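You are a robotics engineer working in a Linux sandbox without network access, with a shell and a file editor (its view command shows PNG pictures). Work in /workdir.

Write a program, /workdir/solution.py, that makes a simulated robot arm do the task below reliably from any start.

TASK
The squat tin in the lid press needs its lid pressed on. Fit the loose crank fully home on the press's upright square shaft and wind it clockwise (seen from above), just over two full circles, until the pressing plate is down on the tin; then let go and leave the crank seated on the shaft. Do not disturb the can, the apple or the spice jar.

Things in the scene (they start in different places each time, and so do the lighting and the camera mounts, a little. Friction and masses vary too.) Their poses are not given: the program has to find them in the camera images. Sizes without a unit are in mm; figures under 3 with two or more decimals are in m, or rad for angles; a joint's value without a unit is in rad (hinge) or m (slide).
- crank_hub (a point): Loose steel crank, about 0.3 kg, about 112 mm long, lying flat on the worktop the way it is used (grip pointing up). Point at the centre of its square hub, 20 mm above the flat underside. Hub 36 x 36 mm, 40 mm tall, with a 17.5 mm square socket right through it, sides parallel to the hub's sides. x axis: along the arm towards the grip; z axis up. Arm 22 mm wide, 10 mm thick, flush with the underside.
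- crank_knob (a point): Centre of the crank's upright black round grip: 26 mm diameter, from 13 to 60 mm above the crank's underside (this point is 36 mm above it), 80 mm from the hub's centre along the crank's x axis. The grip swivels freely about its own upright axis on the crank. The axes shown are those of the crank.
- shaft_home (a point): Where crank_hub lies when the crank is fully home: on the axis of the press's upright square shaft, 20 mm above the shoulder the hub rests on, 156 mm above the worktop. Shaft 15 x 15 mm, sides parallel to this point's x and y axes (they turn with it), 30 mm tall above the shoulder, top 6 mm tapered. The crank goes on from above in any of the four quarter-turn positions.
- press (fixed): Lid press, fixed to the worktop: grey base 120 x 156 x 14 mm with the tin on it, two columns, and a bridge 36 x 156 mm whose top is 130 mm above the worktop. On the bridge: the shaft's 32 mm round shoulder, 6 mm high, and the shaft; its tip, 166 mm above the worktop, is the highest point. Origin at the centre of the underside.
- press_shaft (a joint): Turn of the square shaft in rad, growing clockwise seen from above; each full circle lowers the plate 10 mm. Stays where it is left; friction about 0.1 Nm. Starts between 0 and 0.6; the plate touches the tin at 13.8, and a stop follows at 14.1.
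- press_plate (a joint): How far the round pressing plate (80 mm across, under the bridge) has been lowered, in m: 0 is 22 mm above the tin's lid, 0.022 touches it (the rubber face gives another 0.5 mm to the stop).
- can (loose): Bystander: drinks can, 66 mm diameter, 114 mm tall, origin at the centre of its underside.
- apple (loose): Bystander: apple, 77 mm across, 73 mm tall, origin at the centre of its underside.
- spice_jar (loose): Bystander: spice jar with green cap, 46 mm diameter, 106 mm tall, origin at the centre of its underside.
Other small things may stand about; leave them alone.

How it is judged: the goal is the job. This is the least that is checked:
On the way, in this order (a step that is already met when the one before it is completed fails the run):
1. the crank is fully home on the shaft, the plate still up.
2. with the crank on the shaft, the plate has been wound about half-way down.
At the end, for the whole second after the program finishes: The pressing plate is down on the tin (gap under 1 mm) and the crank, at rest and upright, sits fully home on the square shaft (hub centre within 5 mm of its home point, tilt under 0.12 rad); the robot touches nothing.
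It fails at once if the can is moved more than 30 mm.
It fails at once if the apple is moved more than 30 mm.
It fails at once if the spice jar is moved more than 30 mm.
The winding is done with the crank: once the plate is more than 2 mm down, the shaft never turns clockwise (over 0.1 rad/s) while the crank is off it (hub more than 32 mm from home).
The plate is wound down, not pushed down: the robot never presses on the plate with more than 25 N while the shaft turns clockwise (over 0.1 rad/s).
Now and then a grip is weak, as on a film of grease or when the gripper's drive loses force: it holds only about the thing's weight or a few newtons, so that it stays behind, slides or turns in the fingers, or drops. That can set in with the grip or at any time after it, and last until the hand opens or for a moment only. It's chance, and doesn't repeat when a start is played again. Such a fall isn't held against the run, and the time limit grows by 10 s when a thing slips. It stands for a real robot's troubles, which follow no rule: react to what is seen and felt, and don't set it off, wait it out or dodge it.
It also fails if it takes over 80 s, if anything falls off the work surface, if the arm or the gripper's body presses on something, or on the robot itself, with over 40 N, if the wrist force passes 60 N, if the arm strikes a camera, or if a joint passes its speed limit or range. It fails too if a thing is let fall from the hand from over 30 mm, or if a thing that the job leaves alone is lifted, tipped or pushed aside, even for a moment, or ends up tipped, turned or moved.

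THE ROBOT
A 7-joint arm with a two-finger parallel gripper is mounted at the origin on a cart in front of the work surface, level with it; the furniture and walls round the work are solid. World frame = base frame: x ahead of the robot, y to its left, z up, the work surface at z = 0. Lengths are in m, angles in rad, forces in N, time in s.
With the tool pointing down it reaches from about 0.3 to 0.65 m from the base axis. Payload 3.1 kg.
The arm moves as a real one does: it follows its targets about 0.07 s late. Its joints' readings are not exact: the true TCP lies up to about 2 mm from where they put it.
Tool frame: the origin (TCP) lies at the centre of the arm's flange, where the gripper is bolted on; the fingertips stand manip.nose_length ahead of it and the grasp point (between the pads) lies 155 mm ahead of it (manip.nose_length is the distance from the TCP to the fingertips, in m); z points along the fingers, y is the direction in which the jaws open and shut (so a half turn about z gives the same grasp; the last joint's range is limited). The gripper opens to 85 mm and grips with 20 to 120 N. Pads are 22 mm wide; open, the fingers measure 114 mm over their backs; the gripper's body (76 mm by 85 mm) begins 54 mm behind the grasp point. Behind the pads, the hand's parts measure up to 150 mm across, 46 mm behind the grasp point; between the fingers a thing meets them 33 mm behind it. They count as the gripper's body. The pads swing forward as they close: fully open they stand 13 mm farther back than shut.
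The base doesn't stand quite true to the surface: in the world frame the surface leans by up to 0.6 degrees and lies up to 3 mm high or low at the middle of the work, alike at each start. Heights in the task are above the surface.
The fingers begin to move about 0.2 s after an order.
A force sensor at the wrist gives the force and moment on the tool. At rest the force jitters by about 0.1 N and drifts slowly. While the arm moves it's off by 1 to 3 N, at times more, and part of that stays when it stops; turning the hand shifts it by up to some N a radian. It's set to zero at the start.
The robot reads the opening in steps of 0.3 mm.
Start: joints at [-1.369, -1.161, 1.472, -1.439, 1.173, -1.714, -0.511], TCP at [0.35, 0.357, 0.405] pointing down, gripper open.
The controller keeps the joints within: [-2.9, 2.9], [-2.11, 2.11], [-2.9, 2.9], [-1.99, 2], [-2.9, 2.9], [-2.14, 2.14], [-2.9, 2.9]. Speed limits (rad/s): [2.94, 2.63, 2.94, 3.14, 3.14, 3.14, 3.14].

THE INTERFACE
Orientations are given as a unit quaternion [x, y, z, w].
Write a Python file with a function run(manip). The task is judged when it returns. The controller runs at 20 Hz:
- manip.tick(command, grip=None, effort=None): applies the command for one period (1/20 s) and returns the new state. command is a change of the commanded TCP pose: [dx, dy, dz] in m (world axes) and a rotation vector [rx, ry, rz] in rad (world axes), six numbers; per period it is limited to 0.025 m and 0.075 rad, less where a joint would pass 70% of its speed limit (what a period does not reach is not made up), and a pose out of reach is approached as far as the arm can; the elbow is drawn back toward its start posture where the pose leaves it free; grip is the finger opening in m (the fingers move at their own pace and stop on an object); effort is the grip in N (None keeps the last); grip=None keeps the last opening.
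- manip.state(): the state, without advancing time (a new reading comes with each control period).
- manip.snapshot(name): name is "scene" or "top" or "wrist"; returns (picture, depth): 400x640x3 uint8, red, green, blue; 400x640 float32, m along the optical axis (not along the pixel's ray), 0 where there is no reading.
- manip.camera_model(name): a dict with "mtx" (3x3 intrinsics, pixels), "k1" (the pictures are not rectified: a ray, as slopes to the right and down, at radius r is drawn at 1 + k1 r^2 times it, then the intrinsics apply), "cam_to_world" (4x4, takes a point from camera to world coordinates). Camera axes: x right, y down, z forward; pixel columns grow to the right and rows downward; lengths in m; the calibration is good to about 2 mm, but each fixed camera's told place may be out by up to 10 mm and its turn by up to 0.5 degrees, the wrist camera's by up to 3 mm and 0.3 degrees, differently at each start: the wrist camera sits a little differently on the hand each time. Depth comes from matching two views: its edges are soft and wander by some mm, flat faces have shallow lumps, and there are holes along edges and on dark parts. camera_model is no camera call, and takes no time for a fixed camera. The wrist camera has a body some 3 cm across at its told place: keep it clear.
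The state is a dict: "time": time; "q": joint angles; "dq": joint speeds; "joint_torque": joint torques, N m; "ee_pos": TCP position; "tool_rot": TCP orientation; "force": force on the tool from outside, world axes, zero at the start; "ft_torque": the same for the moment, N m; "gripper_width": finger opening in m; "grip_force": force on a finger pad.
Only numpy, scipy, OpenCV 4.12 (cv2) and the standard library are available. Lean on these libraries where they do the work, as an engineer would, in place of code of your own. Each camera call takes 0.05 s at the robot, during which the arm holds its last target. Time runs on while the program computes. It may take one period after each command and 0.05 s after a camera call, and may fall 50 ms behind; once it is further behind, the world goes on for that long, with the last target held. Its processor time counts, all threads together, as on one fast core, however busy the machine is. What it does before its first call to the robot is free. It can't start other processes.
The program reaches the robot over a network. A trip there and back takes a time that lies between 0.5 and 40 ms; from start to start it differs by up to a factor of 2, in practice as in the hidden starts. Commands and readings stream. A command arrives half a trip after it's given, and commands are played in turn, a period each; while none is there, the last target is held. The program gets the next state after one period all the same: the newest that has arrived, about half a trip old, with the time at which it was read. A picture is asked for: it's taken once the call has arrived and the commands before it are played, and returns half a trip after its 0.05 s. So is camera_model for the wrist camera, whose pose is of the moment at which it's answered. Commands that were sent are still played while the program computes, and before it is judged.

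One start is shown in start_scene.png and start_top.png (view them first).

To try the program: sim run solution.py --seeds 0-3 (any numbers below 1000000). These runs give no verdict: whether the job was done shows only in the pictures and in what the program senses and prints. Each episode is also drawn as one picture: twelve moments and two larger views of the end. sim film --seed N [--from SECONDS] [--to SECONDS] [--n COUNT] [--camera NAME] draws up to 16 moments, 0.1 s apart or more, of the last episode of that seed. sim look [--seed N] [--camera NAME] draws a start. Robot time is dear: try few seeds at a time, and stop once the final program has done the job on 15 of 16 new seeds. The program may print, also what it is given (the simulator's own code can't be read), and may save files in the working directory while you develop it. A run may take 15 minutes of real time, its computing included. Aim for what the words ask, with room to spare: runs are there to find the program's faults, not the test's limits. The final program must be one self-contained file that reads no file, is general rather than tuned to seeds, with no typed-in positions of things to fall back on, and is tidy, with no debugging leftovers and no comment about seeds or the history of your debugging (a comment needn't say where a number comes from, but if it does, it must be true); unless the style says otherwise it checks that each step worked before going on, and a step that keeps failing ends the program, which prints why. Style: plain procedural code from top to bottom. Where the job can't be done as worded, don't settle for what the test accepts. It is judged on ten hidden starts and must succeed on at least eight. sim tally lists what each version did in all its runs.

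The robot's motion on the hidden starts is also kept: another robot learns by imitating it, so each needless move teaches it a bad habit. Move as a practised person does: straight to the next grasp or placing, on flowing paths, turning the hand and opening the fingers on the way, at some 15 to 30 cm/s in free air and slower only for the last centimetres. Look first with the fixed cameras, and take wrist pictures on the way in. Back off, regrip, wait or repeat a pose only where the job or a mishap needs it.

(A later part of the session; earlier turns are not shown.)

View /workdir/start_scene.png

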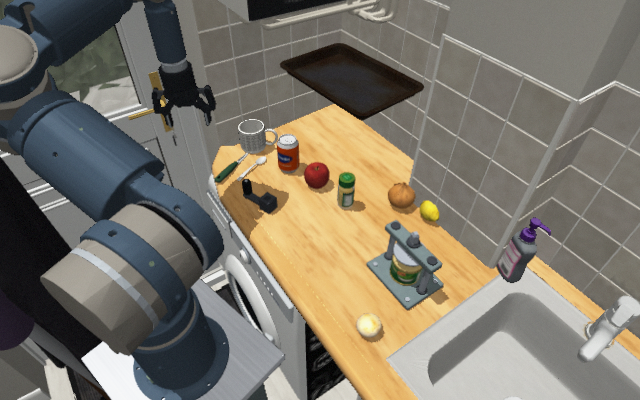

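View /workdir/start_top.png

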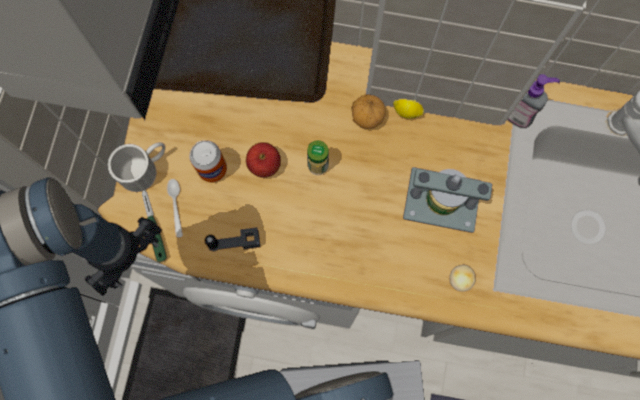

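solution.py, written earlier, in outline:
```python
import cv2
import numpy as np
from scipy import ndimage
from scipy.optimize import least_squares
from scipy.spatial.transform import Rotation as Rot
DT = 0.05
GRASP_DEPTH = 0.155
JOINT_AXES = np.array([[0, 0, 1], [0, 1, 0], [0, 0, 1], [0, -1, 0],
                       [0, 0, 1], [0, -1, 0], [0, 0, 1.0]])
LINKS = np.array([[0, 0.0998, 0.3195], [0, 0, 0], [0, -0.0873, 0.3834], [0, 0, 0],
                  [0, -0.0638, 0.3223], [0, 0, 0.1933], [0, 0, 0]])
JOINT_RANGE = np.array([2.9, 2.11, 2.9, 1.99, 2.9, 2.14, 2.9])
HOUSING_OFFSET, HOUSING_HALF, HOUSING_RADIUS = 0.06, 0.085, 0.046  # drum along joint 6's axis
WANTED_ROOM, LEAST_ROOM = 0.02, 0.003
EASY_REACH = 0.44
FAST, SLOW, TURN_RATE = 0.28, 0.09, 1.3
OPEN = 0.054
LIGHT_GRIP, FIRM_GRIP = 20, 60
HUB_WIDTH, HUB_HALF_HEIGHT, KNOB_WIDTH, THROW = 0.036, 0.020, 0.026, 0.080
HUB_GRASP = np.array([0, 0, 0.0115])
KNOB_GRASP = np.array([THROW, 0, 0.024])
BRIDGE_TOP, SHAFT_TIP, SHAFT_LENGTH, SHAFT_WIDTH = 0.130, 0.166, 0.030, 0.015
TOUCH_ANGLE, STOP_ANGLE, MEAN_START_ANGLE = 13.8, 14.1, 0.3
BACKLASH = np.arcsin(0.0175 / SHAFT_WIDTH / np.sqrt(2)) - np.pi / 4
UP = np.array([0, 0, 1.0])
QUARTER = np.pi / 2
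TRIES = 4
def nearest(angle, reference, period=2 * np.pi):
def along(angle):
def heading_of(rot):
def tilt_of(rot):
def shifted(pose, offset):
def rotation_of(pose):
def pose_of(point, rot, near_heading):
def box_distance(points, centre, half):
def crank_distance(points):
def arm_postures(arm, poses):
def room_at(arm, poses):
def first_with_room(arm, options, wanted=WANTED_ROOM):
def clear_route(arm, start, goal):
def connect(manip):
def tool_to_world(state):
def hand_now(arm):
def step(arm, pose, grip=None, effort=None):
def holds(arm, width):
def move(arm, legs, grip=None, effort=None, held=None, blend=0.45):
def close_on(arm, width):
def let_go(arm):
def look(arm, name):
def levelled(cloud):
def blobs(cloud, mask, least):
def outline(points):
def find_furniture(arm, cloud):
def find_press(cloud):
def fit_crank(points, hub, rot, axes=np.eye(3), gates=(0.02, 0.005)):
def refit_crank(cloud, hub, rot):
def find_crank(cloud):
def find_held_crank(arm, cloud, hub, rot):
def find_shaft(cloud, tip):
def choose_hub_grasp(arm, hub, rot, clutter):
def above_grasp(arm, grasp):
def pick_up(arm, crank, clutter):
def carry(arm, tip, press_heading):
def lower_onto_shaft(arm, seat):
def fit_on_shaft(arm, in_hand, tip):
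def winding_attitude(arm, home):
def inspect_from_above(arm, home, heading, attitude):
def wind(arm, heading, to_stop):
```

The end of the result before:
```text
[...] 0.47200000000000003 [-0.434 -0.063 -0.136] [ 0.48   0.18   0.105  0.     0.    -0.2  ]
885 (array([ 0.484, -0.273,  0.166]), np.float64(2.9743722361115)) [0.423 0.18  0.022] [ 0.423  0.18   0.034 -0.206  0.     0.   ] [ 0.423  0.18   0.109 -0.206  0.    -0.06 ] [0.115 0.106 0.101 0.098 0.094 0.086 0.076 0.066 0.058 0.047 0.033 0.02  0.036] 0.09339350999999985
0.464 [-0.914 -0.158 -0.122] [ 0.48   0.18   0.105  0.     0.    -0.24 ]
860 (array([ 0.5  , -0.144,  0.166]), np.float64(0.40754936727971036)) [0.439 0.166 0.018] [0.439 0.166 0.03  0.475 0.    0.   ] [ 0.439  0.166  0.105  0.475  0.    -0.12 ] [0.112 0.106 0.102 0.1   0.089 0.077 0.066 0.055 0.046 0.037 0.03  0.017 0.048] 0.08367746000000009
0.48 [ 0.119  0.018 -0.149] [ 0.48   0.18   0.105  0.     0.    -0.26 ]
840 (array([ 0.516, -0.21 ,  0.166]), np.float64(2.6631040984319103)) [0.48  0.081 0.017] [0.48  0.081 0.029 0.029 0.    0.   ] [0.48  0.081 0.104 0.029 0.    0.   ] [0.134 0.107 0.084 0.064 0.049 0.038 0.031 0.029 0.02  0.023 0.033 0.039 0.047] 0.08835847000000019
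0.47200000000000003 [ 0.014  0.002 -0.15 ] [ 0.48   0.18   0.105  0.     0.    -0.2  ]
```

```bash
cd /workdir; cat solution.py devtail.py > dev.py; sim run dev.py --seeds 1,52
```

```text
seed 1: ran (19.57 s, 0.14 s of it while the program computed)
  peaks (forces smoothed over 0.04 s; joint_speed as a share of its limit): {'wrist_N': 32.37, 'joint_speed': 0.33}
  printed:
    0.09 find_press ([ 0.5002 -0.1441  0.166 ], 0.4075)
    0.09 refit_crank ([0.4391 0.1665 0.0183], R(h2.046 t0.034))
    0.09 find_crank ([0.4391 0.1665 0.0183], R(h2.046 t0.034))
        room 0 8 0.048
        room 6 20 0.017
    0.09 above_grasp [ 0.4391  0.1665  0.1048  0.4754  0.     -0.12  ]
        room 0 9 0.017
    1.72 refit_crank ([0.4428 0.1554 0.0182], R(h2.080 t0.010))
    2.97 close_on True
        room 0 9 0.026
    4.92 carry True
    5.09 find_shaft ([ 0.5047 -0.1545  0.1643], 1.8376)
    5.09 find_held_crank ([ 0.0013 -0.0006  0.0101], R(h-1.571 t3.137))
        room 0 4 0.063
    7.04 lower_onto_shaft 0.0096
        room 9 27 0.017
    7.04 winding_attitude [ 0.1029  0.0154 -0.1492]
    8.43 refit_crank ([ 0.5029 -0.1538  0.1545], R(h1.838 t0.084))
    9.57 close_on True
    17.12 wind -12.1889
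    18.26 refit_crank ([ 0.5039 -0.1536  0.1541], R(h0.497 t0.022))
    start 0.14070254020080375 cmd 13.982493788886332 seen 13.862627348402581
    key 4918 qmin [-2.6645 -1.948  -1.7136 -1.2947]
    peakF [('above_grasp', 2), ('refit_crank', 2), ('close_on', 8), ('carry', 5), ('find_held_crank', 4), ('lower_onto_shaft', 16), ('winding_attitude', 15), ('refit_crank', 1), ('close_on', 9), ('wind', 33)]
seed 52: stopped at 14.71 s: the program stopped with an error, or used up its computing time (14.71 s, 0.13 s of it while the program computed)
  peaks (forces smoothed over 0.04 s; joint_speed as a share of its limit): {'wrist_N': 42.47, 'joint_speed': 0.29}
  printed:
    Traceback (most recent call last):
      File "/workdir/dev.py", line 582, in run
        try: _run(manip)
             ~~~~^^^^^^^
      File "/workdir/dev.py", line 541, in run
        tip, heading = fit_on_shaft(arm, in_hand, tip)
                       ~~~~~~~~~~~~^^^^^^^^^^^^^^^^^^^
      File "/workdir/dev.py", line 475, in fit_on_shaft
        raise RuntimeError("the crank will not go on the shaft")
    RuntimeError: the crank will not go on the shaft
    0.10 find_press ([ 0.5162 -0.2099  0.166 ], 2.6631)
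    0.10 refit_crank ([0.4803 0.0805 0.017 ], R(h1.600 t0.065))
    0.10 find_crank ([0.4803 0.0805 0.017 ], R(h1.600 t0.065))
        room 0 8 0.047
        room 0 20 0.039
    0.10 above_grasp [0.4803 0.0805 0.1035 0.0294 0.     0.    ]
        room 6 9 0.02
    2.07 refit_crank ([0.4837 0.0908 0.0154], R(h1.696 t0.008))
    3.32 close_on True
        room 1 9 0.022
    5.22 carry True
    5.40 find_shaft ([ 0.5084 -0.1982  0.1607], 0.7903)
    5.40 find_held_crank ([-0.0002  0.0037  0.0108], R(h-1.571 t3.136))
        room 0 4 0.065
    6.65 lower_onto_shaft 0.0301
    The hub caught on the shaft; looking again.
    7.73 find_shaft ([ 0.5083 -0.1982  0.1615], 0.7364)
    7.73 find_held_crank ([-0.0003  0.0035  0.0108], R(h-1.571 t3.140))
        room 0 4 0.066
    9.03 lower_onto_shaft 0.0290
    The hub caught on the shaft; looking again.
    10.12 find_shaft ([ 0.5082 -0.1983  0.1614], 0.7629)
    10.12 find_held_crank ([-0.0003  0.0033  0.0108], R(h-1.571 t3.134))
        room 0 4 0.065
    11.42 lower_onto_shaft 0.0291
    The hub caught on the shaft; looking again.
    12.49 find_shaft ([ 0.5081 -0.1984  0.1614], 0.7919)
    12.49 find_held_crank ([-0.0003  0.0036  0.0108], R(h-1.571 t3.135))
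        room 0 4 0.065
    13.79 lower_onto_shaft 0.0291
    The hub caught on the shaft; looking again.
    key 0272 qmin [-2.6169 -1.8875 -1.7136 -0.6621]
    peakF [('above_grasp', 2), ('refit_crank', 1), ('close_on', 11), ('carry', 18), ('find_held_crank', 4), ('lower_onto_shaft', 34), ('find_held_crank', 4), ('lower_onto_shaft', 43), ('find_held_crank', 4), ('lower_onto_shaft', 45), ('find_held_crank', 4), ('lower_onto_shaft', 45)]
seed 1 drawn, picture: /workdir/pics/film_18_1.png
seed 52 drawn, picture: /workdir/pics/film_18_52.png
2 run
```

```bash
cd /workdir; cat > lg.py <<'E'
import sys,pickle
from solution import *
np.set_printoptions(precision=4,suppress=True,linewidth=200)
d=pickle.load(open('data/r_%s.pkl'%sys.argv[1],'rb')); ev=d['ev']+[('',len(d['log']))]
i=[k for k,e in enumerate(ev) if e[0]==sys.argv[2]][int(sys.argv[4]) if len(sys.argv)>4 else 0]
for p,s in d['log'][ev[i][1]:ev[i+1][1]+6:int(sys.argv[3])]:
    g,r=hand_now({'state':s}); print('%.2f'%s['time'],(p[:3]*1000).round(1),((g-p[:3])*1000).round(1),s['force'].round(1),round(s['gripper_width']*1000,1),round(s['grip_force']))
E
python3 lg.py 4918 lower_onto_shaft 1; echo; python3 lg.py 0272 lower_onto_shaft 1; echo; python3 lg.py 4918 wind 2
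cat > an2.py <<'E'
import sys,pickle
from solution import *
rows=[]
for k in sys.argv[1:]:
    d=pickle.load(open('data/r_%s.pkl'%k,'rb')); row=[]
    for n,c,s in d['looks'][1:3]:
        g,r=hand_now({'state':s}); z=c[...,2]; lo,hi=(0,.07) if not row else (.12,.25)
        im=cv2.applyColorMap(np.uint8(np.clip(np.nan_to_num(z-lo)/(hi-lo),0,1)*255),cv2.COLORMAP_TURBO); im[np.isnan(z)]=255; row.append(im)
    p=(c.reshape(-1,3)-g)@r.as_matrix(); p=p[(abs(p).max(1)<.033)&(p[:,2]>-.02)]; im=np.zeros((400,400,3),np.uint8)
    im[(200-p[:,0]*6000).astype(int),(200+p[:,1]*6000).astype(int)]=cv2.applyColorMap(np.uint8((p[:,2:]+.02)/.054*255),cv2.COLORMAP_TURBO)[:,0]; im=cv2.dilate(im,np.ones((2,2))); im[200]=255;im[:,200]=255
    rows.append(np.hstack(row+[im]))
cv2.imwrite('m.png',np.vstack(rows))
E
python3 an2.py 4918 0272
```

View /workdir/m.png

View /workdir/pics/film_18_1.png

```text
5.84 [ 503.6 -155.6  202.9] [0.5 0.4 2.2] [ 0.3 -0.4 -3.2] 35.1 60
5.89 [ 503.5 -155.7  201.4] [0.8 0.6 3. ] [-0.5 -0.2 -3.4] 35.1 60
5.94 [ 503.3 -155.8  199.9] [1.4 1.3 3.6] [-0.5  0.  -3.2] 35.1 60
5.99 [ 503.1 -156.   199.5] [2.1 2.  2.8] [-0.9  0.3 -3.1] 35.1 60
6.04 [ 502.8 -156.3  199.1] [2.5 2.1 1.7] [ 0.3 -0.4 -3.1] 35.1 60
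6.09 [ 502.4 -156.5  198.7] [2.1 2.3 0.6] [-0.2  0.2 -3.4] 35.1 60
6.14 [ 502.2 -156.8  198.3] [ 1.4  2.5 -0.1] [-0.3  0.3 -3.6] 35.1 60
6.19 [ 502.2 -157.   196.8] [1.  2.5 1. ] [-0.2  0.6 -3.6] 35.1 60
6.24 [ 502.3 -157.2  195.3] [0.6 2.  2.3] [-0.3  0.  -2.9] 35.1 60
6.29 [ 502.4 -157.3  193.8] [0.4 1.4 3.2] [-0.1  0.1 -2.9] 35.1 60
6.34 [ 502.6 -157.2  192.3] [0.4 0.6 3.6] [-0.5  0.1 -3.4] 35.1 60
6.39 [ 502.7 -157.   190.8] [ 0.2 -0.   3.7] [-0.4  0.  -3.2] 35.1 60
6.44 [ 502.8 -156.7  190.4] [ 0.1 -0.5  2.6] [-0.   0.  -3.3] 35.1 60
6.49 [ 503.  -156.3  190. ] [-0.1 -0.9  1.5] [-0.1 -0.2 -3.8] 35.1 60
6.54 [ 503.1 -156.   189.6] [-0.4 -1.   0.8] [-0.4  0.1 -3.4] 35.1 60
6.59 [ 503.3 -155.7  189.2] [-0.4 -1.1  0.5] [-0.2 -0.1 -3.5] 35.1 60
6.64 [ 503.4 -155.4  187.7] [-0.3 -1.1  1.4] [-0.3  0.  -3.4] 35.1 60
6.69 [ 503.5 -155.2  186.2] [-0.1 -1.1  2.5] [-0.2 -0.1 -2.6] 35.1 60
6.74 [ 503.5 -155.   183.2] [-0.1 -1.   4.8] [-0.  -0.3 -2.7] 35.1 60
6.79 [ 503.6 -154.9  180.2] [-0.  -1.2  6.5] [-0.3  0.3 -3.1] 35.1 60
6.84 [ 503.6 -154.8  177.2] [ 0.2 -2.   7.5] [-0.2  0.3 -3.5] 35.1 60
6.89 [ 503.5 -154.5  174.2] [ 0.1 -2.7  8.1] [-1.2  5.6  0.9] 35.1 61
6.94 [ 503.5 -154.3  171.6] [-0.3 -3.2  8.1] [-2.7 11.5  5.4] 35.1 61
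6.99 [ 503.4 -153.9  169.7] [-0.5 -3.7  7.1] [-3.2 13.7  6.8] 35.1 61
7.04 [ 503.4 -153.9  171.2] [-0.8 -3.7  2.8] [-2.7 13.9  6.5] 35.1 61
7.09 [ 503.4 -153.9  171.2] [-1.2 -3.8  0.8] [ 3.1 12.4  8.6] 35.1 62
7.14 [ 503.4 -153.9  171.2] [-1.2 -3.7  0.2] [ 4.2 11.5  9. ] 35.1 62
7.19 [ 503.4 -153.9  171.2] [-1.1 -3.7  0.1] [1.9 9.6 7.5] 35.1 62
7.24 [ 503.4 -153.9  171.2] [-1.1 -3.7  0.1] [0.4 7.2 4.2] 35.1 61
7.29 [ 503.4 -153.9  171.2] [-1.  -3.6  0.1] [-1.5  2.2 -1.1] 36.3 0
7.34 [ 503.4 -153.9  171.2] [-1.  -3.6 -0. ] [-0.3  0.2  0.1] 43.5 0

6.05 [ 511.5 -196.1  201.1] [-1.1  1.4 -0. ] [ 0.2 -0.3 -3.1] 36.3 59
6.10 [ 511.7 -196.3  199.6] [-1.1  1.4  1.5] [-0.1  0.2 -3.1] 36.3 59
6.15 [ 511.8 -196.5  198.1] [-0.6  1.3  2.9] [ 0.1  0.2 -3.6] 36.3 59
6.20 [ 511.8 -196.6  196.6] [0.4 1.1 4.2] [ 0.3 -0.1 -3.2] 36.3 59
6.25 [ 511.6 -196.6  195.1] [1.5 0.9 5. ] [ 0.1 -0.4 -3. ] 36.3 59
6.30 [ 511.3 -196.6  194.7] [2.6 0.7 4.1] [ 0.5  0.3 -3.2] 36.3 59
6.35 [ 510.7 -196.6  194.3] [2.8 0.5 2.7] [ 0.9 -0.1 -3.6] 36.3 59
6.40 [ 510.3 -196.5  193.9] [2.1 0.1 1.5] [ 0.3 -0.1 -3.4] 36.3 59
6.45 [ 510.1 -196.4  192.4] [ 1.1 -0.6  2.1] [-0.1  0.2 -3.2] 36.3 59
6.50 [ 510.1 -196.1  190.9] [ 0.3 -1.3  2.9] [-0.2  0.4 -3.3] 36.3 59
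6.55 [ 510.2 -195.8  190.5] [-0.3 -2.2  2.5] [-0.1 -0.1 -3.2] 36.3 59
6.60 [ 510.5 -195.3  190.1] [-0.8 -3.   2. ] [ 1.2  3.4 13.2] 36.3 60
6.65 [ 510.5 -195.3  191.6] [-1.  -3.1 -0. ] [ 1.9  5.6 33. ] 36.3 62
6.70 [ 510.5 -195.3  191.7] [-1.  -3.1 -0.3] [ 1.8  5.7 33.4] 36.3 62
6.75 [ 510.5 -195.3  192.1] [-1.  -3.1 -0.6] [ 1.8  5.5 31.8] 36.3 62
6.80 [ 510.5 -195.3  193.1] [-0.9 -3.1 -1.6] [ 1.7  5.4 31.6] 36.3 62
6.85 [ 510.5 -195.3  194.9] [-1.  -3.1 -3.4] [ 1.6  5.4 31.4] 36.3 62
6.90 [ 510.4 -195.3  197.6] [-0.9 -3.1 -6.1] [ 1.6  5.2 31.4] 36.3 62
6.95 [ 510.1 -195.   200.9] [-0.3 -3.3 -9.3] [-2.4  1.3 25.1] 36.3 61
7.00 [ 509.1 -194.4  204.5] [  0.8  -3.3 -12.6] [-1.  -7.3  7. ] 36.3 60
7.05 [ 507.2 -193.   207.8] [  2.4  -3.4 -14.9] [ 1.   1.2 -4.4] 36.3 59
7.10 [ 504.  -190.9  210.6] [  4.   -5.  -15.2] [ 0.3 -0.1 -4.6] 36.3 59
7.15 [ 499.9 -188.   212.8] [  6.4  -7.5 -13. ] [ 0.3 -1.2 -3.9] 36.3 59
7.20 [ 495.  -184.7  214.4] [ 9.7 -9.1 -9.4] [ 1.9 -0.6 -2.9] 36.3 59
7.25 [ 490.3 -181.4  215.6] [11.3 -9.5 -6. ] [ 0.9 -0.6 -2.3] 36.3 59
7.30 [ 486.3 -178.7  216.4] [10.9 -8.8 -3.7] [ 0.8  0.5 -2.8] 36.3 59
7.35 [ 483.5 -176.7  216.9] [ 8.8 -7.1 -2.5] [-0.2  0.4 -3.6] 36.3 59
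7.40 [ 481.8 -175.5  217.3] [ 6.3 -5.  -1.9] [-0.8  0.3 -3.5] 36.3 59
7.45 [ 480.9 -175.   217.4] [ 4.  -2.9 -1.5] [-0.8  0.4 -3.4] 36.3 59
7.50 [ 480.7 -174.8  217.5] [ 2.3 -1.4 -1.1] [-0.2  0.5 -3.2] 36.3 59
7.55 [ 480.6 -174.8  217.5] [ 1.4 -0.4 -0.9] [-0.6  0.7 -3.3] 36.3 59
7.60 [ 480.6 -174.8  217.5] [ 1.2 -0.1 -0.7] [-0.   0.3 -3.4] 36.3 59
7.65 [ 480.6 -174.8  217.5] [ 1.1 -0.1 -0.6] [-0.2 -0.1 -3.3] 36.3 59
7.78 [ 480.9 -174.9  217.4] [ 0.6  0.2 -0.1] [ 0.2  0.3 -3.3] 36.3 59
7.83 [ 481.8 -175.5  216.9] [-0.3  0.9  0.4] [ 0.1  0.5 -3.2] 36.3 59
7.88 [ 483.9 -177.   215.9] [-2.4  2.4  1.5] [ 0.1  0.1 -3.4] 36.3 59
7.93 [ 487.5 -179.5  214.1] [-6.   4.8  3.3] [-0.4  0.6 -3.6] 36.3 59
7.98 [ 492.2 -182.9  211.7] [-9.8  7.2  6.2] [-1.1  1.  -3.5] 36.3 59
8.03 [ 497.6 -186.6  209.1] [-12.4   8.6   9.3] [-0.7  0.6 -2.9] 36.3 59

9.62 [481.8 -75.  172. ] [-1.2 -0.8 -1.5] [-0.3 -5.4  7.3] 26.3 19
9.72 [485.7 -74.3 172.5] [-5.  -1.4 -2. ] [-0.2 -5.8  6.9] 26.3 19
9.82 [492.8 -73.6 172.8] [-9.3 -1.3 -1.3] [ 1.1 -9.1  0.2] 26.3 19
9.93 [503.3 -74.1 172.8] [-11.8   0.8   0.8] [  1.3 -23.2  -3.9] 25.7 20
10.03 [516.8 -77.4 172.5] [-14.9   4.5   2. ] [ -1.6 -20.7  -4.4] 25.7 20
10.12 [532.2 -83.4 172.3] [-16.6   9.    2.5] [ -3.5 -12.3  -2.5] 25.4 20
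10.22 [546.3 -91.7 172.3] [-15.3  12.9   3. ] [-4.2 -7.3 -0.6] 25.4 20
10.32 [ 558.6 -102.2  172.3] [-12.7  15.8   3.4] [-3.1 -3.5 -0.4] 25.4 20
10.43 [ 568.8 -114.6  172.3] [-10.1  18.3   3.7] [-2.6 -0.3 -0.5] 25.4 20
10.53 [ 576.3 -128.8  172.3] [-7.1 20.3  3.7] [-3.1 -0.7 -0.8] 25.4 20
10.62 [ 580.8 -144.1  172.3] [-3.6 21.9  3.4] [-2.2  0.1 -0.4] 25.4 20
10.72 [ 582.2 -160.   172.3] [ 0.2 23.   2.8] [-1.9  1.3  1.9] 25.4 20
10.82 [ 580.4 -175.9  172.4] [ 4.2 23.3  1.8] [0.9 2.5 4.9] 25.4 20
10.93 [ 575.6 -191.1  172.7] [ 8.1 22.6  0.2] [9.2 0.5 7.9] 25.4 20
11.03 [ 568.7 -205.   173.4] [10.5 20.3 -1.6] [12.3 -3.8  9.6] 25.4 21
11.12 [ 558.9 -217.2  174. ] [14.3 18.7 -1.9] [-5.8  6.1  2.1] 25.4 21
11.22 [ 545.7 -226.7  174. ] [18.4 16.3 -1.5] [-1.6  4.4  3.9] 25.4 22
11.32 [ 531.7 -234.1  174.5] [19.9 13.7 -2.4] [ 12.5 -12.6  13.5] 25.4 25
11.43 [ 517.3 -239.8  175.9] [20.2 11.2 -4. ] [ 11.9 -20.2  17.5] 25.4 30
11.53 [ 501.8 -242.1  177.3] [21.1  7.9 -4.3] [ 1.   4.3 10.5] 25.4 30
11.62 [ 486.  -238.9  177.9] [21.1  1.3 -4.3] [ 0.4 23.1  5.1] 25.4 33
11.72 [ 470.9 -231.6  178.2] [19.5 -4.6 -3.8] [ 3.  11.5  0.9] 25.4 28
11.82 [ 457.2 -222.8  178.2] [16.9 -8.  -2.9] [ 0.8 -1.8  2. ] 25.4 23
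11.93 [ 445.4 -212.1  178.2] [ 14.4 -11.   -2.5] [-1.9 -5.8  3.3] 25.4 22
12.03 [ 435.8 -199.5  178.3] [ 12.3 -14.   -2.4] [-3.3 -6.9  3.1] 25.4 22
12.12 [ 428.8 -185.3  178.4] [  9.8 -16.8  -2. ] [-7.6 -8.   3.1] 25.4 22
12.22 [ 424.3 -170.1  178.6] [  6.8 -17.5  -1.1] [-14.8  -7.9   5. ] 25.4 21
12.32 [ 422.5 -154.4  178.7] [  4.1 -17.3   0.1] [-12.2  -4.7  -0.9] 25.4 20
12.43 [ 424.5 -138.7  178.6] [  0.2 -17.    1.1] [ 0.5 -2.  -5.9] 25.0 20
12.53 [ 430.2 -123.8  178.2] [ -3.9 -16.1   1.6] [-4.  -1.1 -3.5] 25.0 21
12.62 [ 438.6 -110.3  178.1] [ -7.8 -14.3   0.9] [-3.8 -0.2 -0.5] 25.0 21
12.72 [449.7 -98.9 178.1] [-12.1 -12.5  -0.1] [-4.1 -0.6  2. ] 25.0 21
12.82 [462.7 -89.7 178.2] [-14.4  -9.6   0.2] [-11.4   8.8   2.5] 25.0 21
12.93 [476.6 -82.4 178.2] [-15.2  -7.3   1.6] [-12.5  16.7  -1.6] 25.0 24
13.03 [491.5 -77.5 178. ] [-15.4  -4.8   2.6] [-9.1 16.1 -7.8] 25.0 27
13.12 [507.3 -76.8 177.3] [-16.2   0.6   3.3] [  2.7 -25.4 -16.4] 25.0 24
13.22 [523.  -81.9 175.7] [-16.7   7.    4.4] [ -1.9 -24.6 -16.3] 25.0 24
13.32 [537.7 -89.7 174.5] [-15.6  12.2   4. ] [-2.9 -4.8 -7.4] 25.0 22
13.43 [550.9 -98.9 174.2] [-13.3  15.6   3.2] [ 0.8  5.4 -1.6] 25.0 22
13.53 [ 562.2 -110.   174.2] [-10.7  18.2   2.9] [ 3.8  8.1 -0.5] 25.0 22
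13.62 [ 571.2 -122.9  174.2] [-7.9 20.3  2.6] [6.1 7.4 1. ] 25.0 22
13.72 [ 577.5 -137.4  174.2] [-4.7 22.   2. ] [5.3 4.8 1.1] 25.0 22
13.82 [ 580.6 -153.1  174.2] [-1.  23.2  1. ] [5.8 3.2 2.2] 25.0 22
13.93 [ 580.6 -169.   174.4] [ 2.9 23.8 -0.4] [7.1 2.8 8.6] 25.0 22
14.03 [ 577.9 -184.6  175.2] [ 6.2 22.7 -2.1] [12.9  0.2 12.8] 25.0 23
14.12 [ 572.3 -199.1  176.3] [ 8.8 21.2 -2.6] [ 9.6 -0.9  9.2] 25.0 23
14.22 [ 563.5 -212.   176.9] [11.9 19.2 -2.2] [-4.8  3.4  1.5] 25.0 22
14.32 [ 551.  -222.5  176.9] [16.7 17.2 -1.5] [-9.7  9.5 -2.2] 25.0 22
14.43 [ 536.9 -230.5  176.9] [19.3 14.3 -1.6] [ 8.6 -7.4  5.1] 25.0 22
14.53 [ 522.6 -236.8  177.4] [19.8 11.4 -3. ] [ 13.2 -20.9  14.9] 25.0 25
14.62 [ 507.7 -241.   178.7] [20.   9.  -3.9] [  5.  -10.3  10.7] 25.0 24
14.72 [ 491.8 -240.3  179.3] [21.   3.9 -4. ] [-0.8 21.6  0.6] 25.0 26
14.82 [ 476.3 -234.3  179.3] [20.  -2.6 -3.8] [ 3.7 21.9 -1.1] 25.0 26
14.93 [ 462.  -225.7  179.3] [17.7 -7.1 -3.3] [ 2.8  4.3 -0.4] 25.0 23
15.03 [ 449.4 -215.8  179.3] [15.2 -9.9 -2.6] [ 0.3 -3.3  0.3] 25.0 22
15.12 [ 438.9 -203.8  179.3] [ 13.  -12.9  -2.4] [-1.2 -3.7  0.5] 25.0 22
15.22 [ 431.1 -189.9  179.3] [ 10.6 -16.   -2.2] [-3.1 -4.4  0.7] 25.0 22
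15.32 [ 425.8 -174.9  179.3] [  7.7 -17.5  -1.4] [-8.9 -6.7  1. ] 25.0 22
15.43 [ 423.1 -159.2  179.3] [  5.  -17.7  -0.2] [-14.2  -6.5  -0.2] 25.0 21
15.53 [ 423.4 -143.4  179.2] [  2.  -17.3   0.8] [-5.5 -1.5 -6.1] 25.0 21
15.62 [ 427.8 -128.1  178.8] [ -2.3 -17.1   1.7] [ 4.8 -2.7 -7.8] 25.0 20
15.72 [ 435.5 -114.   178.3] [ -6.2 -15.5   1.7] [-2.5 -0.8 -3.5] 25.0 21
15.82 [ 445.6 -101.6  178.2] [-10.5 -14.    0.5] [ 1.5 -2.8 -0.9] 25.0 21
15.93 [458.  -91.5 178.2] [-13.6 -11.4   0.2] [-4.8  2.1  2.1] 25.0 21
16.02 [471.9 -83.7 178.2] [-15.2  -8.6   1.1] [-11.2  11.3  -1.2] 25.0 22
16.12 [486.5 -78.1 178. ] [-15.5  -6.4   2.6] [-10.4  15.3  -7. ] 25.0 25
16.23 [502.1 -75.5 177.5] [-16.   -2.4   3.2] [  0.6 -13.5 -13. ] 25.0 24
16.32 [518.  -78.9 176.1] [-17.    4.2   4.3] [ -0.6 -28.  -17.1] 25.0 23
16.43 [533.2 -85.8 174.8] [-16.4   9.8   4.4] [ -3.8 -12.7  -9.7] 25.0 22
16.52 [546.6 -94.  174.2] [-14.   13.3   3.5] [-1.6  1.9 -3.4] 25.0 22
16.62 [ 556.8 -102.3  174.1] [-10.2  14.4   2.8] [3.  7.3 0.8] 25.0 22
16.73 [ 564.6 -110.2  174.1] [-7.1 14.   2.4] [5.6 9.1 1.9] 25.0 22
16.82 [ 570.2 -117.1  174.1] [-4.8 12.9  1.9] [4.9 6.2 2.1] 25.0 22
16.93 [ 573.9 -123.   174.2] [-2.7 11.6  1.1] [3.  3.2 4.5] 25.0 22
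17.02 [ 576.  -127.3  174.5] [-1.  10.   0.1] [1.1 8.1 8.5] 25.0 23
17.12 [ 575.8 -126.5  174.8] [ 1.4  5.3 -0.9] [-1.1 12.4 11.4] 25.0 23
17.23 [ 575.8 -126.5  174.8] [ 1.9  4.3 -1.2] [ 1.9 14.3 12.2] 25.0 23
17.32 [ 575.8 -126.5  174.8] [ 2.1  3.8 -1.1] [ 2.5 15.3 12. ] 25.0 23
17.43 [ 575.8 -126.5  174.8] [ 1.8  2.4 -0.8] [-0.9  0.2 -0.1] 33.5 0
17.52 [ 575.8 -126.5  175.2] [ 1.4  1.7 -1.2] [-0.  -0.1  0.1] 48.2 0
17.62 [ 575.8 -126.5  180.5] [ 0.9  1.4 -6. ] [-0.4  0.3 -0.2] 53.8 0
17.73 [ 575.8 -126.5  195.2] [ -0.1   0.1 -17.1] [ 0.1 -0.3 -0.8] 54.1 0
17.82 [ 576.3 -126.2  213.4] [ -1.4   2.8 -23.3] [-0.3  0.6 -1.5] 54.1 0
17.93 [ 577.8 -125.6  225. ] [ -0.4   1.9 -13.9] [0.2 0.3 0.6] 54.1 0
18.02 [ 579.  -125.1  228.2] [ 0.9  1.4 -1.8] [0.1 0.1 0.9] 54.1 0
18.12 [ 579.1 -125.   228.3] [1.5 1.1 2.5] [ 0.1 -0.1  0.6] 54.1 0
```

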